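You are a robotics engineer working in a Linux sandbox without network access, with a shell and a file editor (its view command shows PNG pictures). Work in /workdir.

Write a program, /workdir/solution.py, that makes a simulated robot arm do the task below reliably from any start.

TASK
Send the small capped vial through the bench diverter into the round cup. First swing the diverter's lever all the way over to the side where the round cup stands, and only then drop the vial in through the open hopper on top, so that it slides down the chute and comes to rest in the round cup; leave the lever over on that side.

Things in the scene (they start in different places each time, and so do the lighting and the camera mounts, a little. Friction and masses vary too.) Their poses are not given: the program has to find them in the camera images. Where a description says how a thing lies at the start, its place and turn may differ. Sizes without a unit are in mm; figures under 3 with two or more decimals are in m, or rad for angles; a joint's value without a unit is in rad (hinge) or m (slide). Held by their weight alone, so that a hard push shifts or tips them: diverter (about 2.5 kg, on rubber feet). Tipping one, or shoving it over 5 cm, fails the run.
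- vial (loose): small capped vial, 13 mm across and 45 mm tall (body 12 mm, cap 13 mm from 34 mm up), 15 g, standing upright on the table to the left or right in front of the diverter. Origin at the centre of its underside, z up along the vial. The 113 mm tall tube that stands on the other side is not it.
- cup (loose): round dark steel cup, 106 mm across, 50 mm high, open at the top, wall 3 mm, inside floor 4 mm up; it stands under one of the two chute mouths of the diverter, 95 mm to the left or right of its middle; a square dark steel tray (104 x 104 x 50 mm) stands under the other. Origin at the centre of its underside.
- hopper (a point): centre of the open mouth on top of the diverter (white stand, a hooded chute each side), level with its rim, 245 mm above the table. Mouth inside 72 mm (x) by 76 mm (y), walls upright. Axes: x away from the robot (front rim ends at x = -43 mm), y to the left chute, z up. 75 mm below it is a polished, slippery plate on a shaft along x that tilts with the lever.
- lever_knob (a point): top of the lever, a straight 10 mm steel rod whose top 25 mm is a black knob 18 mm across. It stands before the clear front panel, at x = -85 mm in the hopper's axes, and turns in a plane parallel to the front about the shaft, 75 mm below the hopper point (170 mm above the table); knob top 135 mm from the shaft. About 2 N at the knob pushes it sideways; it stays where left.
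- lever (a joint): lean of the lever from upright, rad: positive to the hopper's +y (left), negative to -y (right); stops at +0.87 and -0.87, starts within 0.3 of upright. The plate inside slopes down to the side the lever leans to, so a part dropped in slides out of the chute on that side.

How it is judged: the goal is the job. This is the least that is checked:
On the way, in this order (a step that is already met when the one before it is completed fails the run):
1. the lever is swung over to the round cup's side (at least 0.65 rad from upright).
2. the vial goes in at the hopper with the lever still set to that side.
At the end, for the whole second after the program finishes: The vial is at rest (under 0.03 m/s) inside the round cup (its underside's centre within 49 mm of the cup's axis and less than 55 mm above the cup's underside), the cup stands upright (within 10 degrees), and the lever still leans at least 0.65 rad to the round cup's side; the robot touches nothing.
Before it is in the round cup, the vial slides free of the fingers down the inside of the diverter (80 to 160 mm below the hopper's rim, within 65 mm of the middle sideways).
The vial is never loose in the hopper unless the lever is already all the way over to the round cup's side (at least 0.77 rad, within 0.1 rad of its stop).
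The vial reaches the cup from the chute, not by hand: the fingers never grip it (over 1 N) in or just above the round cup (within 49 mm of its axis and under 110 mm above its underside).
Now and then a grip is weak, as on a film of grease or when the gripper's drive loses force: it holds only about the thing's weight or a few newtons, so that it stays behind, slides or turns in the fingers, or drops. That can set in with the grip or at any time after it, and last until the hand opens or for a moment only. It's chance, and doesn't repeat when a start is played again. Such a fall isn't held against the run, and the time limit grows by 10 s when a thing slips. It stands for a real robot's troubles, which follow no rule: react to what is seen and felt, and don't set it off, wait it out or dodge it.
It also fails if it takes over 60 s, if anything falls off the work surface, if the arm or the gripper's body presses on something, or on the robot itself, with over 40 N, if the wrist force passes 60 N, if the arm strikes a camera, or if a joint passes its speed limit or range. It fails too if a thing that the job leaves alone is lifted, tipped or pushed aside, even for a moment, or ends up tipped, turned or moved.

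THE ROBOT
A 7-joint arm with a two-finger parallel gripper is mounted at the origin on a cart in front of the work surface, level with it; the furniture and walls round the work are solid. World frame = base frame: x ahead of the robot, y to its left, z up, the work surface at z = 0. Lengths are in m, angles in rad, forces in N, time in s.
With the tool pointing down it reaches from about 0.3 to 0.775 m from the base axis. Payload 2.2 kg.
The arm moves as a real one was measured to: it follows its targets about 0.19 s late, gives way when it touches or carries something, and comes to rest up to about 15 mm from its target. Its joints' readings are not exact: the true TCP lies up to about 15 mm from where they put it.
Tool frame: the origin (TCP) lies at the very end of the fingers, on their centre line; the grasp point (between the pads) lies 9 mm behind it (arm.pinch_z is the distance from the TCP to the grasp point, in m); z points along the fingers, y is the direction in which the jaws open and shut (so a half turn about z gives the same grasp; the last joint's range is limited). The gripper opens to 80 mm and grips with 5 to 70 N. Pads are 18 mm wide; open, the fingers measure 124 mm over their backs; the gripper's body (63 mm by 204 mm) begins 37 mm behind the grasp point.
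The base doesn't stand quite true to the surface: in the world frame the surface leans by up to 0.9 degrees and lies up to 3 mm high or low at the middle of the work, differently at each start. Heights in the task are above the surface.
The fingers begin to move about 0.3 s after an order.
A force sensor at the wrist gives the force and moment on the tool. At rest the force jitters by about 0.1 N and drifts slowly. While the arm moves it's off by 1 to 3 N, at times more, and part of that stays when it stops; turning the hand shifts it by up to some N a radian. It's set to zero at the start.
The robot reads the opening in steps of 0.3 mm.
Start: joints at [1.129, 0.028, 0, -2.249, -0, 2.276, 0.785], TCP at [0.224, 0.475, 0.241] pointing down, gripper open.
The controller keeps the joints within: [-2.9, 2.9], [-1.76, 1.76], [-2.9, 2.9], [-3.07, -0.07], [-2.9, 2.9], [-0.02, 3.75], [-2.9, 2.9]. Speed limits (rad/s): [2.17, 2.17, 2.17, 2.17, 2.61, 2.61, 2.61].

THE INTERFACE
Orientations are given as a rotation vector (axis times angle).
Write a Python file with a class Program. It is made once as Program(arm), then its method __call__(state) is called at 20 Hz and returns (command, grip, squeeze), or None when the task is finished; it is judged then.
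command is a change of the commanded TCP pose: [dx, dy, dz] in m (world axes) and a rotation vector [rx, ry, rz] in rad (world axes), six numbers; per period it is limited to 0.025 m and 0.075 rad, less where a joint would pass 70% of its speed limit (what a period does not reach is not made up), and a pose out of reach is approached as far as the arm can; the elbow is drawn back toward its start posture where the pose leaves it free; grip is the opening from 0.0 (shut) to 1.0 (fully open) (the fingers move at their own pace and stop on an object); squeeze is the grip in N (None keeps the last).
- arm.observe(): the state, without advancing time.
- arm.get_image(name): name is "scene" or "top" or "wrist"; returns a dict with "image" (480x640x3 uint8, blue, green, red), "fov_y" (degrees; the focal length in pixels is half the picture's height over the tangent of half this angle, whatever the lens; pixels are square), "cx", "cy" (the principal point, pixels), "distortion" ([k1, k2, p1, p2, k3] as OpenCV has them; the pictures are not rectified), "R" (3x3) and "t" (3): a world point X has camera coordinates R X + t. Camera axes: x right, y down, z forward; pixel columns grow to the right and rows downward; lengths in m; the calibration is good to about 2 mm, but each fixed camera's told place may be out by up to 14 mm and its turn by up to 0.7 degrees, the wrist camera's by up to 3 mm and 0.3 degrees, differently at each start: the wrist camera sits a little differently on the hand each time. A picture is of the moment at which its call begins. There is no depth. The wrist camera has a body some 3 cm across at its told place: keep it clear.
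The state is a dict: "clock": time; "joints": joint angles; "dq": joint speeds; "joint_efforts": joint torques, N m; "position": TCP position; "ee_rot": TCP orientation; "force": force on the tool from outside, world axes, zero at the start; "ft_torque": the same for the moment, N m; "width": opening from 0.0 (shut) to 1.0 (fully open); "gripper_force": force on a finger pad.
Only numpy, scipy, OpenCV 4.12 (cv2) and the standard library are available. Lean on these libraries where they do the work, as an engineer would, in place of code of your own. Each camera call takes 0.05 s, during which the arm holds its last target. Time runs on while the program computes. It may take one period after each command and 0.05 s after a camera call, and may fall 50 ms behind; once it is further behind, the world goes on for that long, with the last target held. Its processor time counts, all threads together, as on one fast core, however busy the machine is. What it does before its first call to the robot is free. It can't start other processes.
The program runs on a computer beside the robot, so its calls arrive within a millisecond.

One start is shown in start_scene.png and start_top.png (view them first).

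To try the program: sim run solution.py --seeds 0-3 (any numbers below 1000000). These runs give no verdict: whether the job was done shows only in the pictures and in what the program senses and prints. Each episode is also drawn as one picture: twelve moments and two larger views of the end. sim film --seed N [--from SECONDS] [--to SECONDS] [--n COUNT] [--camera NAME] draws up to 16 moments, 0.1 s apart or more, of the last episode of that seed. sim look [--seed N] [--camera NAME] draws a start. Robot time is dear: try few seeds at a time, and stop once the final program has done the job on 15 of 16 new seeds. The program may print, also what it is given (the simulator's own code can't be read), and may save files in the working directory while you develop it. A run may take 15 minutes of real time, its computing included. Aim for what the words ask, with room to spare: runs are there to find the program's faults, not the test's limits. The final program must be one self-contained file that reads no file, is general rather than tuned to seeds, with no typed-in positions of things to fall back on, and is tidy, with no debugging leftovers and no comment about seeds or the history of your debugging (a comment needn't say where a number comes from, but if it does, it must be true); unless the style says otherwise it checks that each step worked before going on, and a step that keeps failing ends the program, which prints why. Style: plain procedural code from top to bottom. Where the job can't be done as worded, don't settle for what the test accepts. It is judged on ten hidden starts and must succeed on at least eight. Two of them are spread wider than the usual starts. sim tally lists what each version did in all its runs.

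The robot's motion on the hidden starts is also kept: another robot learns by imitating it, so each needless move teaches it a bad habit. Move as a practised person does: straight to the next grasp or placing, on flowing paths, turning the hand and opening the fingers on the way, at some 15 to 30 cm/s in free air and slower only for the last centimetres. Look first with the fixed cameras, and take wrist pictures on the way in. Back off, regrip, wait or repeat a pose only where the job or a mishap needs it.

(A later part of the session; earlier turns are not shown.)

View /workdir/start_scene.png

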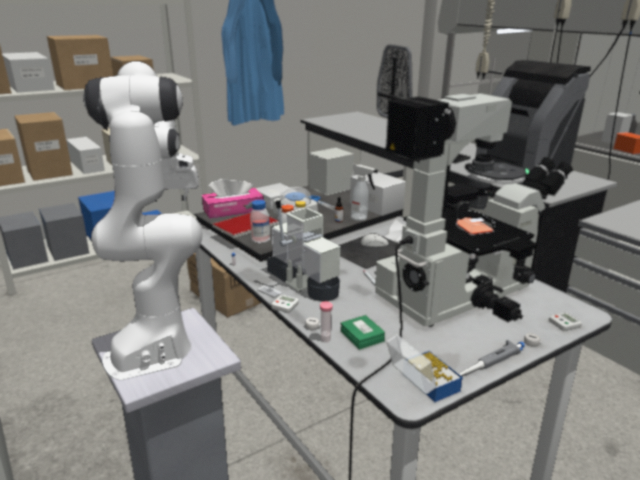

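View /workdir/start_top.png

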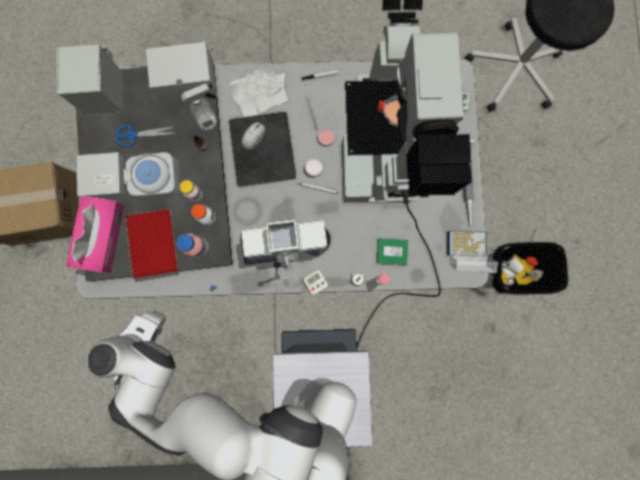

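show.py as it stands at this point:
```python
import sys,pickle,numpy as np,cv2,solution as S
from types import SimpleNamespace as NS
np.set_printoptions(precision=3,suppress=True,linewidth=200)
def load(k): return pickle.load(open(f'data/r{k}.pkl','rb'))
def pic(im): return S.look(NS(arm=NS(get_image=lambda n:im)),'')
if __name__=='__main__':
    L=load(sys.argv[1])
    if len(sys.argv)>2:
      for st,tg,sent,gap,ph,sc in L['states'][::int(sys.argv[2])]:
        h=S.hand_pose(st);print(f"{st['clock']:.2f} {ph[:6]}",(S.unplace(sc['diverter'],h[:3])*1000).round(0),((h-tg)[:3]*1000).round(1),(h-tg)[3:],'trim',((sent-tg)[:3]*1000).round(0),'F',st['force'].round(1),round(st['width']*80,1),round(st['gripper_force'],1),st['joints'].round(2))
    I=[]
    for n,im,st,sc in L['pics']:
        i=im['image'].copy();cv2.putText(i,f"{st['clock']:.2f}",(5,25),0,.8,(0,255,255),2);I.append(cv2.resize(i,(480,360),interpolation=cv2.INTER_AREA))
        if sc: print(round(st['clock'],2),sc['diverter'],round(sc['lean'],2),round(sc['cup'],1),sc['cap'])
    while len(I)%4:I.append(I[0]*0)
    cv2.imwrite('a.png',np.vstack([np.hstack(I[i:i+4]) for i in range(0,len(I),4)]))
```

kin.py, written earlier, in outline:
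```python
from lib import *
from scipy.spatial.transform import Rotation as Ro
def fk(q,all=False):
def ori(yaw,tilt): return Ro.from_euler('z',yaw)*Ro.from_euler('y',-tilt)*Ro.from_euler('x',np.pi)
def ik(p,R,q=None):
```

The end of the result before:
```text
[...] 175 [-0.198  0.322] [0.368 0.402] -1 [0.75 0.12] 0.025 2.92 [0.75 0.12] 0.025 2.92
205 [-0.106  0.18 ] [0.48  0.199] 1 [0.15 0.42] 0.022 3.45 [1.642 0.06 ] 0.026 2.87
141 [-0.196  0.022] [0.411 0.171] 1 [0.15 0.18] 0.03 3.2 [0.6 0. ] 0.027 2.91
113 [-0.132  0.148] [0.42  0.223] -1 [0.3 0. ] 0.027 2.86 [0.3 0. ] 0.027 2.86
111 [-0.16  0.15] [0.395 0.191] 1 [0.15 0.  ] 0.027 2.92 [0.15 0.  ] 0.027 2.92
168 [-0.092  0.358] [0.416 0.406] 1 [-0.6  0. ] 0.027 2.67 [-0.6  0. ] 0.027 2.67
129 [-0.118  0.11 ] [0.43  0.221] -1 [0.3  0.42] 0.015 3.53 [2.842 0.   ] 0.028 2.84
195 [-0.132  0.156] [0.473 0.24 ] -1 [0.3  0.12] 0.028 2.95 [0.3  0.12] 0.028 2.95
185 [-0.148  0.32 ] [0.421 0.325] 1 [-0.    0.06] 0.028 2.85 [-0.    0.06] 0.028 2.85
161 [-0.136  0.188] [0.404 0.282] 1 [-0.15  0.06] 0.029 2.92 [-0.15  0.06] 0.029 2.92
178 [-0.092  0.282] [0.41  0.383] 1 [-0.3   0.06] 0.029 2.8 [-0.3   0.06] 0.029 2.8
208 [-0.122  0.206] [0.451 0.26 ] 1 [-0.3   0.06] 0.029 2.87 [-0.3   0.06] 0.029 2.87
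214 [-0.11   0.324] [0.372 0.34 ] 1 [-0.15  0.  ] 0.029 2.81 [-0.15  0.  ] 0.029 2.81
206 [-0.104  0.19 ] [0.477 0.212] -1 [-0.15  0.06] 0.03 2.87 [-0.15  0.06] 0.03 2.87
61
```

```bash
cd /workdir && cat > t15.py <<'E'
from show import *
from kin import fk,Q0
def jac(q):
    T,Ts=fk(q,True);return np.array([np.r_[np.cross(t[:3,2],T[:3,3]-t[:3,3]),t[:3,2]] for t in Ts]).T
N=[];Qs=[];DQ=[];K=[]
for k in range(12):
    L=load(k);t=np.array([s[0]['clock'] for s in L['states']]);Q=np.array([s[0]['joints'] for s in L['states']])
    for i in range(12,len(t)-6,2):
        q=Q[i];J=jac(q);U,s,V=np.linalg.svd(J);n=V[-1];dq=(Q[i+2]-Q[i-2])/(t[i+2]-t[i-2])
        if s[-1]>.07: N.append(n);Qs.append(q);DQ.append(dq);K.append(k)
N,Qs,DQ,K=map(np.array,(N,Qs,DQ,K));Y=(N*DQ).sum(1);X=N*(Q0-Qs)
def fit(name,A):
    w=np.ones(len(Y))
    for _ in range(8):
        c=np.linalg.lstsq(A*w[:,None],Y*w,rcond=None)[0];r=Y-A@c;w=1/np.sqrt(np.maximum(abs(r),.01))
    print(name,c,r.std().round(4),np.median(abs(r)).round(4));return r
H4=np.stack([N[:,3]*np.maximum(a-Qs[:,3],0) for a in(-2.5,-2.6,-2.7,-2.8,-2.9)],1)
H6=np.stack([N[:,5]*np.maximum(Qs[:,5]-a,0) for a in(3.0,3.2,3.4)],1)
fit('X',X);fit('X+H4',np.c_[X,H4]);fit('X+H4+H6',np.c_[X,H4,H6]);fit('X+H4+H6+D',np.c_[X,H4,H6,(N*DQ)[:,1:]])
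fit('X+H4+D',np.c_[X,H4,(N*DQ)[:,[2,4,6]]])
for a in(-2.5,-2.57,-2.65,-2.7,-2.77,-2.8):
  for p in(1,2): fit(f'{a} {p}',np.c_[X[:,1:6].sum(1),N[:,3]*np.maximum(a-Qs[:,3],0)**p,N[:,5]*np.maximum(Qs[:,5]-(3.75-3.07-a),0)**p])
E
OMP_NUM_THREADS=1 python3 t15.py
```

```text
X [-0.0017  1.2868  0.6405  7.3574  0.7296  1.3049 -0.0105] 0.0538 0.0166
X+H4 [ -0.0009   1.1964   0.6355   3.4056   0.6129   1.1666  -0.0083  -6.392   30.0289  -2.5763 -19.4954 -23.5481] 0.0522 0.0161
X+H4+H6 [ -0.0001   1.2558   0.6424   1.1424   0.5342   1.1376  -0.0082   0.9417  22.1006   1.2293 -21.0664 -24.3919  -1.4307  23.527  -25.4245] 0.052 0.015
X+H4+H6+D [  0.002    1.3255   0.6142   0.7438   0.5032   0.7096  -0.0079   7.6989   2.8923  23.7197 -39.6155 -10.2384  -4.2513  20.491  -13.0874  -1.8009
   0.021    5.9615   0.4094   1.1443   0.1378] 0.0413 0.0137
X+H4+D [ -0.0004   1.2369   0.6226   3.2306   0.5445   1.2794  -0.0022  -7.8723  29.2126   1.997  -23.593  -23.5165   0.042    0.0172   0.0732] 0.0496 0.0157
-2.5 1 [ 0.6637 11.062   6.2943] 0.052 0.0169
-2.5 2 [ 0.6238 23.3741 11.0544] 0.0522 0.0169
-2.57 1 [ 0.6374 12.999   6.5522] 0.0519 0.0168
-2.57 2 [ 0.6118 31.5043 15.0949] 0.0524 0.0177
-2.65 1 [ 0.6141 15.7009  8.546 ] 0.0521 0.0172
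-2.65 2 [ 0.6037 48.6284 21.5914] 0.0528 0.0179
-2.7 1 [ 0.6062 18.2453  9.4496] 0.0524 0.0175
-2.7 2 [ 0.6017 68.2916 28.0218] 0.0531 0.0178
-2.77 1 [ 0.6023 24.5612 11.0999] 0.0529 0.0178
-2.77 2 [  0.5995 124.7317  44.5427] 0.0536 0.018
-2.8 1 [ 0.6011 28.8903 11.9218] 0.0532 0.0179
-2.8 2 [  0.5982 172.7837  57.6368] 0.0538 0.018
```

```bash
cd /workdir && cat > emu.py <<'E'
import numpy as np
from scipy.spatial.transform import Rotation as Ro
from kin import fk,Q0
VL=np.array([2.17]*4+[2.61]*3)*.7*.05
W=np.array([0,1,1,1,1,1,0.])
def jac(q):
    T,Ts=fk(q,True);Ts=np.array(Ts);z=Ts[:,:3,2];return T,np.r_[np.cross(z,T[:3,3]-Ts[:,:3,3]).T,z.T]
def tick(q,c,lam=.02,k=.62,k4=13,a4=-2.57,it=3,dn=True,wr=1.):
    q0=q;T,J=jac(q);p=T[:3,3]+c[:3];R=Ro.from_rotvec(c[3:]).as_matrix()@T[:3,:3];w=np.array([1,1,1,wr,wr,wr])
    for i in range(it):
        if i:T,J=jac(q)
        J=J*w[:,None];M=R@T[:3,:3].T;e=w*np.r_[p-T[:3,3],(M[2,1]-M[1,2])/2,(M[0,2]-M[2,0])/2,(M[1,0]-M[0,1])/2];Ji=J.T@np.linalg.inv(J@J.T+lam**2*np.eye(6))
        d=Ji@e
        if i==0:
            g=k*W*(Q0-q);g[3]+=k4*max(a4-q[3],0);d=d+(np.eye(7)-(Ji if dn else np.linalg.pinv(J))@J)@g*.05
        q=q+d
    d=q-q0;return q0+d/max(1,(abs(d)/VL).max())
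if __name__=='__main__':
    from show import *
    from itertools import product
    from multiprocessing import Pool
    D={}
    for k in (0,2,3,4,10,11):
        L=load(k);St=[s for s in L['states'] if s[0]['clock']<min(L['end'],10.2)];H=np.array([S.hand_pose(St[0][0])]+[s[2] for s in St]);A=S.attitude(H)
        D[k]=(np.c_[np.diff(H[:,:3],axis=0),(A[1:]*A[:-1].inv()).as_rotvec()],np.array([s[0]['clock'] for s in St]),np.array([s[0]['joints'] for s in St]))
    def ev(a):
        o=[]
        for k,(C,t,M) in D.items():
            q=M[0];Q=[]
            for c in C:q=tick(q,c,lam=a[0],k=a[1],k4=a[2],dn=a[3],wr=a[4]);Q.append(q)
            Q=np.array(Q);Ql=np.stack([np.interp(t,t+.24,Q[:,j]) for j in range(7)],1);o.append(np.sqrt(np.mean((Ql-M)**2)))
        return np.array(o)
    G=list(product((.003,.01,.03,.06),(.6,),(0,6,13),(True,False),(1,.3)))
    for a,o in sorted(zip(G,Pool(4).map(ev,G)),key=lambda x:x[1].sum())[:14]:print(a,o)
E
time OMP_NUM_THREADS=1 OPENBLAS_NUM_THREADS=1 python3 emu.py
```

```text
(0.003, 0.6, 13, True, 0.3) [0.029 0.029 0.032 0.03  0.04  0.03 ]
(0.003, 0.6, 13, False, 0.3) [0.029 0.029 0.032 0.03  0.04  0.03 ]
(0.01, 0.6, 13, False, 1) [0.028 0.028 0.031 0.03  0.044 0.03 ]
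(0.01, 0.6, 13, True, 1) [0.028 0.028 0.031 0.03  0.044 0.03 ]
(0.003, 0.6, 13, True, 1) [0.03  0.03  0.034 0.031 0.039 0.03 ]
(0.003, 0.6, 13, False, 1) [0.03  0.03  0.034 0.031 0.039 0.03 ]
(0.01, 0.6, 13, True, 0.3) [0.03  0.027 0.027 0.029 0.362 0.03 ]
(0.01, 0.6, 13, False, 0.3) [0.03  0.027 0.027 0.029 0.364 0.03 ]
(0.03, 0.6, 13, False, 1) [0.031 0.032 0.028 0.028 0.379 0.03 ]
(0.03, 0.6, 13, True, 1) [0.031 0.032 0.028 0.028 0.379 0.03 ]
(0.03, 0.6, 6, True, 1) [0.032 0.04  0.027 0.026 0.431 0.027]
(0.03, 0.6, 6, False, 1) [0.032 0.04  0.027 0.026 0.432 0.027]
(0.01, 0.6, 6, True, 0.3) [0.03  0.033 0.027 0.027 0.441 0.027]
(0.01, 0.6, 6, False, 0.3) [0.03  0.033 0.027 0.027 0.441 0.027]

real	0m9.392s
user	0m34.324s
sys	0m0.230s
```

```bash
cd /workdir && cat > fake.py <<'E'
"""offline dry run of the motion plans with an emulated controller (no vision)"""
import sys,copy,pickle,numpy as np,solution as S,time
from itertools import product
from kin import fk,Q0; from emu import tick,jac
from types import SimpleNamespace as NS
from scipy.spatial.transform import Rotation as Ro
np.set_printoptions(precision=3,suppress=True,linewidth=220)
SC=pickle.load(open('data/scenes.pkl','rb'))
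def layout(seed):
    if seed in SC: sc=copy.deepcopy(SC[seed]);sc.closely_seen=True;return sc
    g=np.random.default_rng(seed)
    while 1:
        d=np.array([g.uniform(.49,.65),g.uniform(-.04,.13),.245,0,0,g.uniform(-.2,.2)])
        s=g.choice([1,-1]);cap=np.array([g.uniform(.375,.51),s*g.uniform(.08,.36+.1*(s>0)),.0395]);l=S.unplace(d,cap)
        if np.hypot(max(-l[0]-.052,0),max(abs(l[1])-.147,0))>.032 and l[0]<-.055 and abs(l[1])>.08 and not(cap[0]>.42 and cap[1]>.26) and not (cap[0]>.41 and cap[1]<-.17) and cap[1]*s>.08+.09*(s>0): break
    return NS(diverter=d,lean=g.uniform(-.3,.3),cup=g.choice([1.,-1.]),cap=cap,vial_axis=S.UP,glassware=[(.51,.39,.195,.038),(.39,-s*g.uniform(.2,.3),.113,.02)],closely_seen=True,lean_limit=.4,on_bench=True)
BODY=np.vstack([list(product((-.0315,0,.0315),np.linspace(-.102,.102,21),(-.046,-.06,-.078,-.095,-.11))),S.HAND_POINTS])
HUB=np.array([(.05*c,y,.05*s_) for c,s_ in S.RING for y in np.linspace(-.05,.125,18)])
def gap(sc,P):
    l=S.unplace(sc.diverter,P);G=[]
    for lo,hi in S.DIVERTER_BOXES:
        b=np.maximum(lo-l,l-hi);G.append((np.linalg.norm(np.maximum(b,0),axis=-1)+np.minimum(b.max(-1),0)).min())
    rod=np.array([0,np.sin(sc.lean),np.cos(sc.lean)]);G.append(np.linalg.norm(l-S.SHAFT-np.clip((l-S.SHAFT)@rod,0,.131)[:,None]*rod,axis=1).min()-.009)
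    for x,y,h,r in sc.glassware:G.append(np.maximum(np.hypot(P[:,0]-x,P[:,1]-y)-r,P[:,2]-h).min())
    return min(G)*1e3
def run(seed,verbose=False):
    sc=layout(seed);d=sc.diverter;msg=[];S.print=msg.append
    T=fk(Q0);st=dict(clock=0.,position=T[:3,3],ee_rot=Ro.from_matrix(T[:3,:3]).as_rotvec(),force=np.zeros(3),width=1.,gripper_force=0.,joints=Q0)
    S.survey=lambda r:sc;S.look=lambda r,c:NS(eye=np.zeros(3),blue=np.zeros(1));S.update_diverter=lambda *a:True;S.cup_evidence=lambda *a:0;S.measure_lean=lambda *a:(sc.lean,2);S.cap_outline=lambda *a:None;S.silhouette=lambda *a:np.zeros(1,bool)
    P=S.Program(NS(observe=lambda:st));r=P.robot;q=Q0.copy();Q=[];DQ=[];R=dict(hub=99,body=99,finger=99,trim=0,cpu=0);gr=None;tp={};tv=9
    while 1:
        t0=time.process_time();c=P(dict(st));R['cpu']=max(R['cpu'],time.process_time()-t0)
        if c is None:break
        ph=P.commands.gi_yieldfrom.__name__;tp.setdefault(ph,st['clock'])
        q1=tick(q,c[0],lam=.01,k=.6);DQ.append(q1-q);q=q1;st['clock']+=.05
        m=Q0+S.step_response(np.arange(len(DQ),0,-1)*.05)@np.array(DQ);Q.append(m);T,Ts=fk(m,True);st.update(position=T[:3,3],ee_rot=Ro.from_matrix(T[:3,:3]).as_rotvec(),joints=m)
        w=max(c[1],.16 if ph in('grip_vial','carry_vial') else 0);st['width']+=np.clip(w-st['width'],-.06,.06);st['gripper_force']=.8*(st['width']<.17)
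        R['trim']=max(R['trim'],abs(r.trim[:3]).max()*1e3);g=[99,99,99]
        if ph!='swing_lever':
            w=st['width']*.04;F=np.array([(x,s*(w+y*(.0145+.0075*min(z/.03,1))),-z) for x in(-.01,0,.01) for s in(1,-1) for y in(0,.5,1) for z in np.linspace(0,.046,8)])
            if ph=='leave_lever_for_vial' and 'p0' not in tp: tp['p0']=T[:3,3]
            g=[gap(sc,HUB@Ts[4][:3,:3].T+Ts[4][:3,3]),gap(sc,BODY@T[:3,:3].T+T[:3,3]),99]
            if np.linalg.norm(T[:3,3]-tp['p0'])>.025 and np.linalg.norm(T[:2,3]-d[:2])>.03: g[2]=gap(sc,F@T[:3,:3].T+T[:3,3])
            for k,v in zip(('hub','body','finger'),g):R[k]=min(R[k],v)
            if ph=='grip_vial': gr=r.target[3:5]
        if verbose and len(Q)%2==0: print(f"{st['clock']:.2f}",ph[:5],S.unplace(d,T[:3,3]),S.hand_pose(st)[3:],m.round(2),np.round(g),(r.trim[:3]*1e3).round())
    Q=np.array(Q);R.update(t=st['clock'],q4=Q[:,3].min(),q6=Q[:,5].max(),q5=abs(Q[:,4]).max(),q7=abs(Q[:,6]).max(),dq=abs(np.diff(Q,axis=0)).max()*20,done=float(ph=='release_vial' and not msg))
    return R,(seed,sc.cap[:2],S.unplace(d,sc.cap)[:2],S.cup_side(sc),gr,msg)
if __name__=='__main__':
    from multiprocessing import Pool
    if len(sys.argv)==2: print(run(int(sys.argv[1]),True));sys.exit()
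    R=Pool(4).map(run,range(int(sys.argv[1]),int(sys.argv[2])),1)
    for k,sg in dict(t=-1,q4=1,q6=-1,q7=-1,q5=-1,dq=-1,trim=-1,cpu=-1,done=1,hub=1,body=1,finger=1).items():
        v=np.array([r[0][k] for r in R]);print(k,np.percentile(v,[0,5,50,95,100]).round(2))
        for i in np.argsort(sg*v)[:6 if k in('q5','hub','done','body','finger','t') else 2]:
            if k!='done' or v[i]<1:print('    ',v[i].round(2),*R[i][1])
E
export OMP_NUM_THREADS=1 OPENBLAS_NUM_THREADS=1; time python3 fake.py 100 220
```

```text
t [ 9.5   9.9  10.75 12.55 18.15]
     18.15 210 [ 0.456 -0.122] [-0.096 -0.132] -1 [3.142 0.42 ] []
     15.25 212 [ 0.51  -0.153] [-0.06  -0.166] -1 [-1.942  0.42 ] []
     14.6 124 [0.496 0.232] [-0.086  0.138] 1 [3.142 0.42 ] []
     14.1 179 [0.496 0.229] [-0.09   0.106] -1 [2.842 0.3  ] []
     13.2 150 [ 0.458 -0.146] [-0.076 -0.256] -1 [-0.15  0.36] []
     12.6 183 [ 0.408 -0.275] [-0.184 -0.416] 1 [-0.15  0.06] []
q4 [-3.   -2.95 -2.76 -2.63 -2.55]
     -3.0 156 [ 0.408 -0.155] [-0.118 -0.16 ] -1 [-0.3   0.36] []
     -2.99 188 [ 0.45  -0.083] [-0.128 -0.082] -1 [-0.15  0.42] []
q6 [2.66 2.77 2.89 3.55 3.63]
     3.63 192 [0.433 0.211] [-0.116  0.114] 1 [0.3  0.48] []
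     3.58 188 [ 0.45  -0.083] [-0.128 -0.082] -1 [-0.15  0.42] []
q7 [0.88 0.99 1.22 2.05 2.64]
     2.64 212 [ 0.51  -0.153] [-0.06  -0.166] -1 [-1.942  0.42 ] []
     2.4 210 [ 0.456 -0.122] [-0.096 -0.132] -1 [3.142 0.42 ] []
q5 [0.09 0.13 0.22 0.29 2.27]
     2.27 210 [ 0.456 -0.122] [-0.096 -0.132] -1 [3.142 0.42 ] []
     0.5 156 [ 0.408 -0.155] [-0.118 -0.16 ] -1 [-0.3   0.36] []
     0.37 150 [ 0.458 -0.146] [-0.076 -0.256] -1 [-0.15  0.36] []
     0.3 212 [ 0.51  -0.153] [-0.06  -0.166] -1 [-1.942  0.42 ] []
     0.29 158 [ 0.395 -0.308] [-0.126 -0.412] -1 [-0.  0.] []
     0.29 110 [ 0.442 -0.112] [-0.094 -0.212] -1 [-0.   0.3] []
dq [0.62 0.68 0.87 1.42 1.93]
     1.93 156 [ 0.408 -0.155] [-0.118 -0.16 ] -1 [-0.3   0.36] []
     1.9 210 [ 0.456 -0.122] [-0.096 -0.132] -1 [3.142 0.42 ] []
trim [ 0.4   0.46  0.59  4.93 63.41]
     63.41 156 [ 0.408 -0.155] [-0.118 -0.16 ] -1 [-0.3   0.36] []
     41.21 210 [ 0.456 -0.122] [-0.096 -0.132] -1 [3.142 0.42 ] []
cpu [0.12 0.12 0.13 0.14 0.17]
     0.17 100 [0.533 0.278] [-0.084  0.154] 1 [2.242 0.12 ] []
     0.15 103 [0.388 0.254] [-0.112  0.17 ] 1 [0.3  0.36] []
done [1. 1. 1. 1. 1.]
hub [13.78 38.36 96.49 99.   99.  ]
     13.78 100 [0.533 0.278] [-0.084  0.154] 1 [2.242 0.12 ] []
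     29.31 182 [ 0.405 -0.128] [-0.11  -0.268] -1 [-0.  0.] []
     30.62 159 [ 0.396 -0.173] [-0.134 -0.184] -1 [-0.    0.12] []
     30.81 194 [ 0.411 -0.192] [-0.122 -0.176] 1 [-0.    0.06] []
     32.62 150 [ 0.458 -0.146] [-0.076 -0.256] -1 [-0.15  0.36] []
     34.43 167 [0.495 0.234] [-0.054  0.238] 1 [-0.75  0.  ] []
body [-5.84 15.45 30.51 35.52 37.92]
     -5.84 100 [0.533 0.278] [-0.084  0.154] 1 [2.242 0.12 ] []
     5.23 192 [0.433 0.211] [-0.116  0.114] 1 [0.3  0.48] []
     9.76 212 [ 0.51  -0.153] [-0.06  -0.166] -1 [-1.942  0.42 ] []
     10.85 123 [0.441 0.274] [-0.112  0.146] -1 [0.15 0.12] []
     13.79 179 [0.496 0.229] [-0.09   0.106] -1 [2.842 0.3  ] []
     14.24 129 [0.43  0.221] [-0.118  0.11 ] -1 [0.3  0.42] []
finger [ 6.26 16.32 18.5  21.72 23.43]
     6.26 212 [ 0.51  -0.153] [-0.06  -0.166] -1 [-1.942  0.42 ] []
     13.77 100 [0.533 0.278] [-0.084  0.154] 1 [2.242 0.12 ] []
     15.53 147 [ 0.374 -0.213] [-0.142 -0.342] -1 [-0.  0.] []
     15.82 187 [ 0.403 -0.254] [-0.116 -0.388] -1 [-0.15  0.  ] []
     16.07 154 [ 0.429 -0.137] [-0.108 -0.248] -1 [-0.3   0.18] []
     16.14 158 [ 0.395 -0.308] [-0.126 -0.412] -1 [-0.  0.] []

real	0m27.251s
user	1m44.201s
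sys	0m1.605s
```

```bash
cd /workdir && export OMP_NUM_THREADS=1 OPENBLAS_NUM_THREADS=1; python3 fake.py 100 | sed -n 38,100p; python3 fake.py 182 | sed -n 48,72p;  python3 fake.py 156 | sed -n 40,100p
```

```text
3.80 swing [-0.084  0.038  0.035] [-0.151  0.386  0.   ] [ 0.41 -0.12 -0.11 -2.46 -0.03  2.72  1.26] [99 99 99] [ 0. -0.  0.]
3.90 swing [-0.084  0.047  0.03 ] [-0.151  0.386  0.   ] [ 0.42 -0.1  -0.1  -2.45 -0.02  2.74  1.27] [99 99 99] [ 0. -0.  0.]
4.00 swing [-0.084  0.055  0.024] [-0.151  0.386  0.   ] [ 0.42 -0.08 -0.09 -2.45 -0.02  2.75  1.28] [99 99 99] [ 0. -0.  0.]
4.10 swing [-0.084  0.062  0.019] [-0.151  0.386  0.   ] [ 0.42 -0.06 -0.08 -2.44 -0.01  2.76  1.29] [99 99 99] [ 0. -0.  0.]
4.20 swing [-0.084  0.067  0.014] [-0.151  0.386  0.   ] [ 0.43 -0.05 -0.07 -2.44 -0.01  2.78  1.3 ] [99 99 99] [ 0. -0.  0.]
4.30 swing [-0.084  0.07   0.01 ] [-0.151  0.386 -0.   ] [ 0.43 -0.04 -0.07 -2.43 -0.01  2.78  1.3 ] [99 99 99] [ 0. -0.  0.]
4.40 swing [-0.084  0.072  0.008] [-0.151  0.386 -0.   ] [ 0.43 -0.03 -0.06 -2.43 -0.    2.79  1.3 ] [99 99 99] [ 0. -0.  0.]
4.50 leave [-0.084  0.074  0.006] [-0.151  0.386 -0.   ] [ 0.43 -0.02 -0.06 -2.43 -0.    2.8   1.3 ] [184.  39.  99.] [ 0. -0.  0.]
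4.60 leave [-0.084  0.074  0.005] [-0.151  0.386 -0.   ] [ 0.42 -0.02 -0.06 -2.43 -0.    2.8   1.3 ] [183.  38.  99.] [ 0. -0.  0.]
4.70 leave [-0.084  0.074  0.006] [-0.151  0.386 -0.   ] [ 0.42 -0.02 -0.06 -2.43 -0.    2.79  1.3 ] [184.  39.  99.] [ 0. -0.  0.]
4.80 leave [-0.086  0.072  0.01 ] [-0.151  0.386 -0.   ] [ 0.42 -0.03 -0.06 -2.43 -0.    2.79  1.3 ] [188.  43.  99.] [ 0. -0.  0.]
4.90 leave [-0.09   0.069  0.018] [-0.151  0.386  0.   ] [ 0.42 -0.07 -0.05 -2.45 -0.01  2.77  1.31] [197.  53.  99.] [-0. -0. -0.]
5.00 leave [-0.101  0.066  0.032] [-0.151  0.386  0.   ] [ 0.42 -0.12 -0.05 -2.47 -0.01  2.73  1.31] [214.  69.  25.] [-0. -0. -0.]
5.10 leave [-0.115  0.065  0.047] [-0.149  0.386  0.   ] [ 0.42 -0.19 -0.04 -2.49 -0.02  2.69  1.32] [232.  89.  43.] [-0. -0. -0.]
5.20 leave [-0.129  0.064  0.06 ] [-0.131  0.383 -0.   ] [ 0.43 -0.24 -0.03 -2.51 -0.02  2.65  1.32] [247. 105.  60.] [-0. -0. -0.]
5.30 leave [-0.139  0.066  0.069] [-0.084  0.376 -0.001] [ 0.44 -0.28 -0.03 -2.52 -0.02  2.62  1.29] [255. 116.  73.] [-0. -0. -0.]
5.40 leave [-0.145  0.068  0.075] [-0.006  0.363 -0.   ] [ 0.45 -0.29 -0.04 -2.51 -0.02  2.58  1.22] [256. 122.  81.] [0. 0. 0.]
5.50 leave [-0.148  0.072  0.078] [ 0.096  0.346 -0.   ] [ 0.47 -0.3  -0.05 -2.5  -0.02  2.55  1.13] [260. 125.  86.] [0. 0. 0.]
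5.60 leave [-0.15   0.075  0.08 ] [0.208 0.328 0.   ] [ 0.49 -0.29 -0.06 -2.48 -0.03  2.52  1.03] [266. 127.  87.] [0. 0. 0.]
5.70 leave [-0.15   0.079  0.082] [0.322 0.31  0.   ] [ 0.51 -0.28 -0.07 -2.46 -0.03  2.49  0.93] [265. 127.  86.] [0. 0. 0.]
5.80 leave [-0.151  0.082  0.083] [0.434 0.292 0.   ] [ 0.53 -0.27 -0.08 -2.44 -0.03  2.46  0.82] [267. 126.  85.] [0. 0. 0.]
5.90 leave [-0.151  0.085  0.083] [0.544 0.274 0.   ] [ 0.54 -0.26 -0.09 -2.42 -0.04  2.43  0.72] [270. 125.  84.] [0. 0. 0.]
6.00 leave [-0.151  0.088  0.084] [ 0.652  0.257 -0.   ] [ 0.55 -0.25 -0.1  -2.4  -0.04  2.41  0.61] [273. 124.  82.] [ 0.  0. -0.]
6.10 leave [-0.15   0.091  0.084] [ 0.76   0.239 -0.   ] [ 0.57 -0.24 -0.11 -2.38 -0.04  2.38  0.51] [272. 123.  80.] [ 0.  0. -0.]
6.20 leave [-0.15   0.094  0.084] [ 0.869  0.222 -0.   ] [ 0.58 -0.22 -0.11 -2.36 -0.04  2.36  0.41] [270. 122.  78.] [ 0.  0. -0.]
6.30 leave [-0.149  0.097  0.084] [ 0.977  0.204 -0.   ] [ 0.59 -0.21 -0.12 -2.34 -0.04  2.33  0.3 ] [268. 122.  76.] [ 0.  0. -0.]
6.40 leave [-0.148  0.101  0.084] [ 1.086  0.187 -0.   ] [ 0.6  -0.19 -0.12 -2.31 -0.03  2.31  0.19] [267. 119.  75.] [ 0.  0. -0.]
6.50 leave [-0.147  0.104  0.083] [1.195 0.169 0.   ] [ 0.61 -0.17 -0.13 -2.29 -0.03  2.29  0.09] [265. 118.  74.] [ 0.  0. -0.]
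6.60 leave [-0.146  0.107  0.082] [1.304 0.152 0.   ] [ 0.61 -0.16 -0.13 -2.27 -0.03  2.27 -0.02] [263. 116.  72.] [ 0.  0. -0.]
6.70 leave [-0.144  0.11   0.081] [1.412 0.136 0.   ] [ 0.62 -0.14 -0.14 -2.25 -0.02  2.25 -0.13] [260. 115.  70.] [ 0.  0. -0.]
6.80 leave [-0.143  0.113  0.079] [1.521 0.119 0.   ] [ 0.63 -0.12 -0.14 -2.23 -0.02  2.23 -0.24] [258. 111.  68.] [ 0.  0. -0.]
6.90 leave [-0.142  0.116  0.077] [1.63  0.104 0.   ] [ 0.63 -0.1  -0.14 -2.21 -0.02  2.21 -0.34] [255. 108.  66.] [ 0. -0. -0.]
7.00 leave [-0.14   0.12   0.075] [1.739 0.089 0.   ] [ 0.63 -0.08 -0.14 -2.19 -0.01  2.19 -0.45] [251. 105.  65.] [ 0. -0. -0.]
7.10 leave [-0.139  0.123  0.071] [1.848 0.074 0.   ] [ 0.63 -0.06 -0.14 -2.17 -0.01  2.18 -0.56] [246. 101.  63.] [ 0. -0. -0.]
7.20 leave [-0.137  0.126  0.066] [1.957 0.062 0.   ] [ 0.63 -0.04 -0.13 -2.15 -0.01  2.18 -0.67] [240.  96.  61.] [ 0. -0. -0.]
7.30 leave [-0.134  0.13   0.059] [2.062 0.052 0.   ] [ 0.63 -0.01 -0.13 -2.14 -0.    2.18 -0.77] [232.  90.  57.] [ 0. -0. -0.]
7.40 leave [-0.132  0.133  0.049] [2.151 0.046 0.   ] [ 0.63  0.01 -0.13 -2.14  0.    2.19 -0.87] [222.  81.  52.] [ 0. -0.  0.]
7.50 leave [-0.128  0.136  0.036] [2.216 0.049 0.   ] [ 0.62  0.04 -0.12 -2.14  0.01  2.22 -0.93] [207.  68.  46.] [-0. -0.  0.]
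7.60 leave [-0.124  0.138  0.016] [2.248 0.062 0.   ] [ 0.62  0.07 -0.12 -2.16  0.01  2.29 -0.97] [187.  49.  39.] [-0. -0.  0.]
7.70 leave [-0.119  0.14  -0.008] [2.255 0.082 0.   ] [ 0.61  0.11 -0.12 -2.18  0.02  2.37 -0.98] [163.  27.  35.] [-0. -0.  0.]
7.80 leave [-0.114  0.142 -0.035] [2.251 0.101 0.   ] [ 0.6   0.16 -0.11 -2.2   0.03  2.46 -0.99] [139.  10.  33.] [-0. -0.  0.]
7.90 leave [-0.109  0.143 -0.061] [ 2.245  0.114 -0.   ] [ 0.6   0.21 -0.11 -2.21  0.04  2.53 -0.99] [115.   9.  38.] [-0. -0.  0.]
8.00 leave [-0.104  0.145 -0.086] [ 2.242  0.121 -0.   ] [ 0.59  0.27 -0.1  -2.2   0.05  2.59 -1.  ] [94.  6. 45.] [ 0.  0. -0.]
8.10 leave [-0.1    0.146 -0.108] [ 2.24   0.123 -0.001] [ 0.58  0.33 -0.09 -2.19  0.06  2.64 -1.01] [76.  7. 43.] [ 0.  0. -0.]
8.20 leave [-0.096  0.148 -0.128] [ 2.24   0.122 -0.   ] [ 0.57  0.38 -0.08 -2.18  0.06  2.67 -1.02] [60.  7. 41.] [ 0.  0. -0.]
8.30 leave [-0.092  0.149 -0.146] [ 2.241  0.121 -0.   ] [ 0.56  0.42 -0.08 -2.16  0.07  2.7  -1.02] [46.  6. 39.] [ 0.  0. -0.]
8.40 leave [-0.089  0.151 -0.162] [2.241 0.12  0.   ] [ 0.56  0.47 -0.07 -2.14  0.07  2.73 -1.03] [36. 10. 38.] [ 0.  0. -0.]
8.50 leave [-0.087  0.152 -0.176] [2.242 0.12  0.   ] [ 0.55  0.5  -0.06 -2.13  0.08  2.75 -1.03] [28.  8. 26.] [0. 0. 0.]
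8.60 leave [-0.086  0.153 -0.188] [2.242 0.12  0.   ] [ 0.54  0.53 -0.06 -2.12  0.08  2.77 -1.03] [22.  8. 17.] [0. 0. 0.]
8.70 leave [-0.085  0.153 -0.197] [2.242 0.12  0.   ] [ 0.54  0.56 -0.05 -2.11  0.07  2.78 -1.03] [18. 10. 14.] [0. 0. 0.]
8.80 leave [-0.084  0.154 -0.204] [2.242 0.12  0.   ] [ 0.54  0.58 -0.05 -2.1   0.07  2.79 -1.03] [17.  9. 14.] [0. 0. 0.]
8.90 leave [-0.084  0.154 -0.21 ] [2.242 0.12  0.   ] [ 0.53  0.59 -0.05 -2.09  0.07  2.8  -1.03] [16.  8. 14.] [0. 0. 0.]
9.00 grip_ [-0.083  0.155 -0.215] [ 2.242  0.12  -0.   ] [ 0.53  0.6  -0.04 -2.09  0.07  2.81 -1.02] [15.  9. 14.] [0. 0. 0.]
9.10 grip_ [-0.083  0.155 -0.217] [ 2.242  0.12  -0.   ] [ 0.53  0.61 -0.04 -2.08  0.07  2.81 -1.02] [14.  8. 14.] [0. 0. 0.]
9.20 carry [-0.083  0.155 -0.218] [ 2.242  0.12  -0.   ] [ 0.53  0.61 -0.04 -2.08  0.07  2.81 -1.02] [14.  8. 14.] [0. 0. 0.]
9.30 carry [-0.083  0.155 -0.218] [ 2.242  0.12  -0.   ] [ 0.53  0.61 -0.04 -2.08  0.06  2.81 -1.02] [14.  9. 14.] [0. 0. 0.]
9.40 carry [-0.084  0.154 -0.216] [ 2.242  0.12  -0.   ] [ 0.52  0.6  -0.04 -2.09  0.06  2.81 -1.02] [15.  9. 14.] [0. 0. 0.]
9.50 carry [-0.087  0.152 -0.21 ] [ 2.242  0.12  -0.   ] [ 0.52  0.58 -0.04 -2.11  0.06  2.81 -1.02] [19.  5. 15.] [0. 0. 0.]
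9.60 carry [-0.092  0.148 -0.199] [ 2.242  0.12  -0.   ] [ 0.52  0.54 -0.04 -2.14  0.06  2.8  -1.01] [26.  5. 17.] [-0. -0. -0.]
9.70 carry [-0.101  0.142 -0.182] [ 2.242  0.12  -0.   ] [ 0.53  0.48 -0.04 -2.19  0.05  2.79 -1.01] [39. -6. 29.] [-0. -0. -0.]
9.80 carry [-0.112  0.134 -0.162] [ 2.242  0.12  -0.   ] [ 0.53  0.41 -0.04 -2.25  0.04  2.77 -1.01] [60. -3. 48.] [-0. -0. -0.]
9.90 carry [-0.124  0.125 -0.14 ] [ 2.242  0.12  -0.   ] [ 0.53  0.32 -0.05 -2.31  0.04  2.75 -1.  ] [83.  6. 58.] [-0. -0. -0.]
10.00 carry [-0.136  0.116 -0.116] [2.242 0.12  0.   ] [ 0.54  0.24 -0.05 -2.36  0.03  2.72 -1.  ] [108.   9.  70.] [-0. -0. -0.]
4.80 leave [-0.139 -0.073  0.021] [-0.049  0.246 -0.001] [ 0.31 -0.54 -0.15 -2.82 -0.13  2.53  1.11] [214.  62.  37.] [ 0.  0. -0.]
4.90 leave [-0.147 -0.087  0.012] [-0.046  0.228 -0.001] [ 0.29 -0.55 -0.16 -2.85 -0.15  2.53  1.08] [215.  59.  43.] [-0.  0.  0.]
5.00 leave [-0.15  -0.107 -0.001] [-0.04   0.203  0.   ] [ 0.26 -0.54 -0.19 -2.87 -0.17  2.53  1.04] [211.  51.  47.] [-0.  0.  0.]
5.10 leave [-0.151 -0.131 -0.015] [-0.034  0.172  0.001] [ 0.22 -0.51 -0.23 -2.87 -0.19  2.54  0.98] [204.  42.  50.] [-0.  0.  0.]
5.20 leave [-0.149 -0.156 -0.03 ] [-0.028  0.14   0.001] [ 0.19 -0.46 -0.27 -2.86 -0.2   2.55  0.92] [193.  33.  53.] [-0. -0.  0.]
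5.30 leave [-0.147 -0.181 -0.045] [-0.021  0.109  0.001] [ 0.17 -0.39 -0.31 -2.85 -0.21  2.57  0.85] [178.  29.  62.] [-0. -0. -0.]
5.40 leave [-0.143 -0.206 -0.06 ] [-0.016  0.078  0.   ] [ 0.15 -0.32 -0.36 -2.82 -0.21  2.59  0.78] [159.  27.  78.] [ 0. -0. -0.]
5.50 leave [-0.14  -0.229 -0.076] [-0.01   0.049 -0.001] [ 0.14 -0.24 -0.4  -2.79 -0.18  2.6   0.7 ] [137.  32.  99.] [ 0. -0. -0.]
5.60 leave [-0.136 -0.25  -0.091] [-0.005  0.024 -0.002] [ 0.13 -0.17 -0.43 -2.75 -0.14  2.62  0.62] [116.  44. 118.] [ 0. -0. -0.]
5.70 leave [-0.133 -0.264 -0.103] [-0.002  0.007 -0.003] [ 0.12 -0.1  -0.45 -2.73 -0.1   2.64  0.55] [100.  55. 124.] [ 1.  0. -0.]
5.80 leave [-0.129 -0.27  -0.113] [ 0.    -0.001 -0.003] [ 0.11 -0.05 -0.45 -2.71 -0.05  2.66  0.5 ] [ 89.  61. 127.] [1. 0. 0.]
5.90 leave [-0.125 -0.271 -0.122] [ 0.001 -0.003 -0.001] [ 0.11 -0.01 -0.43 -2.69 -0.01  2.68  0.47] [ 78.  63. 125.] [1. 0. 0.]
6.00 leave [-0.12  -0.27  -0.133] [ 0.001 -0.002  0.   ] [ 0.1   0.04 -0.41 -2.68  0.04  2.71  0.44] [ 65.  63. 121.] [0. 0. 0.]
6.10 leave [-0.116 -0.268 -0.146] [ 0.    -0.001  0.001] [ 0.09  0.09 -0.39 -2.67  0.09  2.75  0.41] [ 51.  58. 112.] [0. 0. 0.]
6.20 leave [-0.112 -0.268 -0.158] [ 0.    -0.001  0.001] [ 0.08  0.14 -0.36 -2.65  0.14  2.78  0.38] [ 40.  55. 104.] [0. 0. 0.]
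6.30 leave [-0.11  -0.267 -0.169] [-0.    -0.     0.001] [ 0.06  0.18 -0.33 -2.64  0.18  2.81  0.35] [ 34.  53. 100.] [0. 0. 0.]
6.40 leave [-0.11  -0.268 -0.179] [-0.    -0.     0.001] [ 0.04  0.21 -0.3  -2.64  0.21  2.83  0.33] [31. 53. 98.] [0. 0. 0.]
6.50 leave [-0.11  -0.268 -0.186] [-0.    -0.     0.001] [ 0.02  0.23 -0.28 -2.63  0.22  2.85  0.32] [29. 53. 96.] [0. 0. 0.]
6.60 leave [-0.11  -0.268 -0.192] [-0.    -0.     0.001] [-0.    0.25 -0.26 -2.63  0.24  2.87  0.31] [30. 53. 95.] [0. 0. 0.]
6.70 leave [-0.11  -0.268 -0.198] [ 0. -0.  0.] [-0.02  0.27 -0.24 -2.62  0.25  2.88  0.3 ] [30. 53. 94.] [0. 0. 0.]
6.80 leave [-0.11  -0.268 -0.203] [ 0. -0.  0.] [-0.03  0.29 -0.22 -2.62  0.26  2.89  0.29] [30. 50. 93.] [0. 0. 0.]
6.90 leave [-0.11  -0.268 -0.207] [0. 0. 0.] [-0.05  0.3  -0.2  -2.62  0.26  2.91  0.29] [30. 46. 92.] [ 0. -0.  0.]
7.00 leave [-0.11  -0.268 -0.212] [0. 0. 0.] [-0.06  0.32 -0.19 -2.61  0.26  2.92  0.29] [31. 44. 92.] [ 0. -0.  0.]
7.10 grip_ [-0.11  -0.268 -0.215] [0. 0. 0.] [-0.07  0.33 -0.18 -2.61  0.27  2.93  0.28] [30. 41. 96.] [ 0. -0.  0.]
7.20 grip_ [-0.11  -0.268 -0.217] [0. 0. 0.] [-0.08  0.33 -0.17 -2.61  0.26  2.93  0.29] [30. 40. 99.] [ 0. -0.  0.]
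4.00 swing [-0.084 -0.057  0.023] [-0.132  0.293  0.   ] [ 0.15 -0.34 -0.29 -2.66 -0.18  2.62  0.92] [99 99 99] [ 0. -0.  0.]
4.10 swing [-0.084 -0.063  0.018] [-0.133  0.293 -0.   ] [ 0.14 -0.32 -0.29 -2.66 -0.18  2.64  0.91] [99 99 99] [ 0. -0.  0.]
4.20 swing [-0.084 -0.067  0.013] [-0.133  0.293 -0.   ] [ 0.13 -0.31 -0.29 -2.67 -0.18  2.65  0.9 ] [99 99 99] [ 0. -0. -0.]
4.30 swing [-0.084 -0.07   0.01 ] [-0.133  0.293 -0.   ] [ 0.11 -0.31 -0.29 -2.67 -0.18  2.66  0.89] [99 99 99] [ 0. -0. -0.]
4.40 swing [-0.084 -0.073  0.007] [-0.133  0.293 -0.   ] [ 0.11 -0.3  -0.28 -2.67 -0.17  2.67  0.88] [99 99 99] [ 0. -0. -0.]
4.50 leave [-0.084 -0.074  0.006] [-0.133  0.293 -0.   ] [ 0.1  -0.3  -0.28 -2.68 -0.17  2.68  0.87] [173.  34.  99.] [ 0.  0. -0.]
4.60 leave [-0.084 -0.075  0.005] [-0.133  0.293  0.   ] [ 0.09 -0.29 -0.27 -2.68 -0.16  2.68  0.87] [173.  33.  99.] [ 0.  0. -0.]
4.70 leave [-0.084 -0.074  0.006] [-0.133  0.293  0.   ] [ 0.08 -0.3  -0.26 -2.68 -0.16  2.68  0.87] [174.  34.  99.] [ 0.  0. -0.]
4.80 leave [-0.086 -0.072  0.009] [-0.133  0.293  0.   ] [ 0.07 -0.31 -0.25 -2.68 -0.15  2.67  0.87] [177.  37.  99.] [0. 0. 0.]
4.90 leave [-0.091 -0.069  0.016] [-0.132  0.293  0.   ] [ 0.07 -0.34 -0.23 -2.69 -0.15  2.65  0.88] [185.  45.  99.] [-0. -0. -0.]
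5.00 leave [-0.101 -0.066  0.021] [-0.133  0.293  0.   ] [ 0.06 -0.38 -0.22 -2.71 -0.16  2.63  0.88] [196.  54.  99.] [-0. -0. -0.]
5.10 leave [-0.114 -0.066  0.023] [-0.136  0.294 -0.   ] [ 0.04 -0.43 -0.21 -2.75 -0.16  2.61  0.89] [206.  59.  21.] [-0. -0. -0.]
5.20 leave [-0.128 -0.072  0.019] [-0.148  0.299 -0.001] [ 0.01 -0.47 -0.2  -2.8  -0.18  2.63  0.9 ] [212.  59.  27.] [ 0.  0. -0.]
5.30 leave [-0.141 -0.085  0.008] [-0.173  0.309 -0.001] [-0.02 -0.5  -0.2  -2.85 -0.2   2.67  0.9 ] [215.  57.  38.] [-0.  0.  0.]
5.40 leave [-0.153 -0.102 -0.009] [-0.208  0.323 -0.001] [-0.08 -0.5  -0.21 -2.91 -0.23  2.74  0.91] [216.  55.  48.] [-0.  0.  0.]
5.50 leave [-0.163 -0.12  -0.027] [-0.246  0.338 -0.001] [-0.14 -0.47 -0.22 -2.96 -0.26  2.83  0.92] [213.  54.  59.] [-0.  0.  0.]
5.60 leave [-0.17  -0.135 -0.046] [-0.277  0.351  0.   ] [-0.19 -0.42 -0.22 -2.99 -0.29  2.92  0.93] [211.  50.  71.] [-0.  0.  0.]
5.70 leave [-0.172 -0.144 -0.058] [-0.294  0.358  0.002] [-0.22 -0.37 -0.22 -3.   -0.31  2.99  0.94] [207.  48.  78.] [-0. -0.  0.]
5.80 leave [-0.172 -0.147 -0.065] [-0.301  0.36   0.003] [-0.23 -0.33 -0.22 -3.   -0.32  3.03  0.94] [204.  47.  81.] [ 0. -0. -0.]
5.90 leave [-0.171 -0.148 -0.068] [-0.301  0.36   0.002] [-0.24 -0.31 -0.22 -2.99 -0.33  3.04  0.95] [202.  46.  81.] [ 0. -1. -0.]
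6.00 leave [-0.169 -0.148 -0.07 ] [-0.3    0.36   0.001] [-0.24 -0.3  -0.22 -2.99 -0.33  3.05  0.95] [200.  45.  80.] [ 0. -1. -0.]
6.10 leave [-0.168 -0.148 -0.071] [-0.3   0.36 -0.  ] [-0.24 -0.29 -0.22 -2.98 -0.34  3.05  0.96] [198.  43.  79.] [ 0. -0. -0.]
6.20 leave [-0.167 -0.149 -0.072] [-0.3    0.36  -0.001] [-0.24 -0.29 -0.22 -2.98 -0.34  3.06  0.96] [197.  42.  79.] [ 0. -0. -0.]
6.30 leave [-0.167 -0.149 -0.074] [-0.3    0.36  -0.001] [-0.24 -0.28 -0.22 -2.98 -0.35  3.07  0.96] [196.  42.  79.] [ 0. -0. -0.]
6.40 leave [-0.166 -0.149 -0.076] [-0.3    0.36  -0.001] [-0.24 -0.27 -0.22 -2.98 -0.35  3.07  0.97] [195.  41.  79.] [ 0. -0. -0.]
6.50 leave [-0.166 -0.149 -0.078] [-0.3   0.36 -0.  ] [-0.24 -0.25 -0.22 -2.98 -0.36  3.08  0.97] [194.  40.  79.] [ 0. -0. -0.]
6.60 leave [-0.165 -0.149 -0.081] [-0.3   0.36 -0.  ] [-0.24 -0.24 -0.22 -2.97 -0.36  3.09  0.98] [193.  39.  79.] [ 0. -0.  0.]
6.70 leave [-0.164 -0.149 -0.083] [-0.3   0.36 -0.  ] [-0.24 -0.23 -0.22 -2.97 -0.37  3.11  0.98] [191.  39.  80.] [ 0. -0.  0.]
6.80 leave [-0.163 -0.149 -0.086] [-0.3   0.36 -0.  ] [-0.24 -0.21 -0.22 -2.97 -0.37  3.12  0.99] [190.  38.  80.] [ 0. -0.  0.]
6.90 leave [-0.162 -0.15  -0.088] [-0.3   0.36 -0.  ] [-0.25 -0.2  -0.22 -2.96 -0.38  3.13  0.99] [189.  37.  80.] [0. 0. 0.]
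7.00 leave [-0.161 -0.15  -0.091] [-0.3   0.36 -0.  ] [-0.25 -0.18 -0.22 -2.96 -0.39  3.14  1.  ] [187.  37.  80.] [0. 0. 0.]
7.10 leave [-0.16  -0.15  -0.094] [-0.3   0.36 -0.  ] [-0.26 -0.17 -0.21 -2.96 -0.39  3.15  1.01] [186.  36.  81.] [0. 0. 0.]
7.20 leave [-0.159 -0.15  -0.097] [-0.3   0.36 -0.  ] [-0.27 -0.15 -0.21 -2.95 -0.4   3.16  1.01] [184.  35.  81.] [0. 0. 0.]
7.30 leave [-0.158 -0.151 -0.101] [-0.3   0.36 -0.  ] [-0.28 -0.13 -0.2  -2.95 -0.42  3.18  1.03] [182.  35.  82.] [0. 0. 0.]
7.40 leave [-0.156 -0.151 -0.105] [-0.3   0.36 -0.  ] [-0.31 -0.11 -0.17 -2.94 -0.44  3.2   1.04] [180.  35.  83.] [ 0.  0. -0.]
7.50 leave [-0.154 -0.152 -0.11 ] [-0.3    0.36  -0.001] [-0.38 -0.08 -0.11 -2.93 -0.47  3.22  1.07] [177.  35.  84.] [ 0.  0. -0.]
7.60 leave [-0.152 -0.152 -0.115] [-0.3    0.36  -0.001] [-0.49 -0.05 -0.   -2.92 -0.5   3.23  1.1 ] [175.  35.  86.] [ 0.  0. -0.]
7.70 leave [-0.15  -0.153 -0.118] [-0.299  0.36   0.   ] [-0.63 -0.04  0.14 -2.91 -0.47  3.25  1.08] [172.  34.  86.] [ 1.  0. -2.]
7.80 leave [-0.147 -0.153 -0.12 ] [-0.298  0.361  0.002] [-0.74 -0.02  0.28 -2.91 -0.36  3.26  0.99] [166.  32.  86.] [ 2. -1. -7.]
7.90 leave [-0.144 -0.153 -0.123] [-0.297  0.364  0.004] [-0.79 -0.    0.37 -2.91 -0.19  3.27  0.86] [157.  30.  85.] [  4.  -1. -16.]
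8.00 leave [-0.14  -0.154 -0.127] [-0.296  0.366  0.008] [-0.77  0.03  0.4  -2.9   0.01  3.29  0.71] [145.  29.  82.] [  6.  -2. -27.]
8.10 leave [-0.136 -0.154 -0.138] [-0.296  0.367  0.01 ] [-0.7   0.08  0.37 -2.88  0.17  3.33  0.58] [129.  29.  78.] [  8.  -4. -39.]
8.20 leave [-0.133 -0.156 -0.153] [-0.298  0.364  0.006] [-0.62  0.15  0.32 -2.85  0.26  3.37  0.5 ] [112.  30.  75.] [ 10.  -5. -48.]
8.30 leave [-0.129 -0.158 -0.171] [-0.299  0.361 -0.   ] [-0.57  0.23  0.27 -2.82  0.29  3.42  0.47] [97. 33. 65.] [ 12.  -5. -54.]
8.40 leave [-0.125 -0.16  -0.187] [-0.299  0.36  -0.004] [-0.54  0.3   0.24 -2.79  0.29  3.46  0.47] [87. 31. 56.] [ 13.  -5. -58.]
8.50 leave [-0.121 -0.161 -0.2  ] [-0.299  0.36  -0.004] [-0.53  0.36  0.22 -2.77  0.28  3.49  0.47] [80. 30. 51.] [ 14.  -5. -60.]
8.60 grip_ [-0.118 -0.161 -0.209] [-0.299  0.36  -0.002] [-0.53  0.4   0.22 -2.75  0.26  3.51  0.48] [77. 28. 48.] [ 14.  -5. -61.]
8.70 grip_ [-0.115 -0.161 -0.214] [-0.299  0.361  0.001] [-0.53  0.42  0.21 -2.73  0.25  3.52  0.49] [75. 27. 46.] [ 14.  -5. -61.]
8.80 grip_ [-0.114 -0.16  -0.216] [-0.3    0.361  0.003] [-0.53  0.43  0.21 -2.73  0.24  3.53  0.5 ] [74. 27. 46.] [ 14.  -6. -62.]
8.90 grip_ [-0.114 -0.16  -0.216] [-0.3    0.361  0.003] [-0.52  0.43  0.21 -2.73  0.23  3.53  0.5 ] [75. 27. 46.] [ 14.  -6. -62.]
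9.00 carry [-0.114 -0.16  -0.216] [-0.3    0.361  0.003] [-0.52  0.43  0.2  -2.73  0.23  3.52  0.5 ] [75. 27. 47.] [ 14.  -6. -63.]
9.10 carry [-0.115 -0.16  -0.215] [-0.3    0.36   0.002] [-0.51  0.43  0.2  -2.73  0.23  3.52  0.51] [76. 27. 47.] [ 14.  -6. -63.]
9.20 carry [-0.116 -0.16  -0.212] [-0.3    0.36   0.001] [-0.51  0.41  0.19 -2.74  0.22  3.52  0.51] [79. 28. 48.] [ 14.  -6. -63.]
9.30 carry [-0.12  -0.159 -0.203] [-0.3   0.36  0.  ] [-0.51  0.37  0.19 -2.76  0.22  3.5   0.52] [84. 29. 52.] [ 14.  -6. -63.]
9.40 carry [-0.126 -0.158 -0.187] [-0.3    0.36   0.001] [-0.52  0.3   0.2  -2.8   0.22  3.46  0.53] [95. 31. 59.] [ 14.  -6. -63.]
9.50 carry [-0.134 -0.156 -0.166] [-0.3    0.36   0.002] [-0.53  0.2   0.22 -2.85  0.2   3.41  0.55] [112.  35.  74.] [ 13.  -6. -63.]
9.60 carry [-0.142 -0.153 -0.145] [-0.299  0.361  0.003] [-0.57  0.1   0.24 -2.89  0.16  3.35  0.6 ] [132.  36.  86.] [ 13.  -6. -63.]
9.70 carry [-0.148 -0.152 -0.13 ] [-0.298  0.361  0.001] [-0.6   0.02  0.25 -2.92  0.05  3.3   0.68] [149.  36.  92.] [ 13.  -6. -63.]
9.80 carry [-0.15  -0.15  -0.121] [-0.296  0.36  -0.003] [-0.61 -0.03  0.23 -2.93 -0.08  3.27  0.78] [160.  35.  94.] [ 13.  -6. -62.]
9.90 carry [-0.151 -0.149 -0.117] [-0.295  0.359 -0.005] [-0.57 -0.05  0.17 -2.93 -0.19  3.25  0.87] [166.  34.  91.] [ 13.  -6. -62.]
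10.00 carry [-0.15  -0.148 -0.114] [-0.293  0.36  -0.004] [-0.49 -0.06  0.07 -2.93 -0.26  3.23  0.92] [168.  32.  89.] [ 14.  -5. -61.]
```

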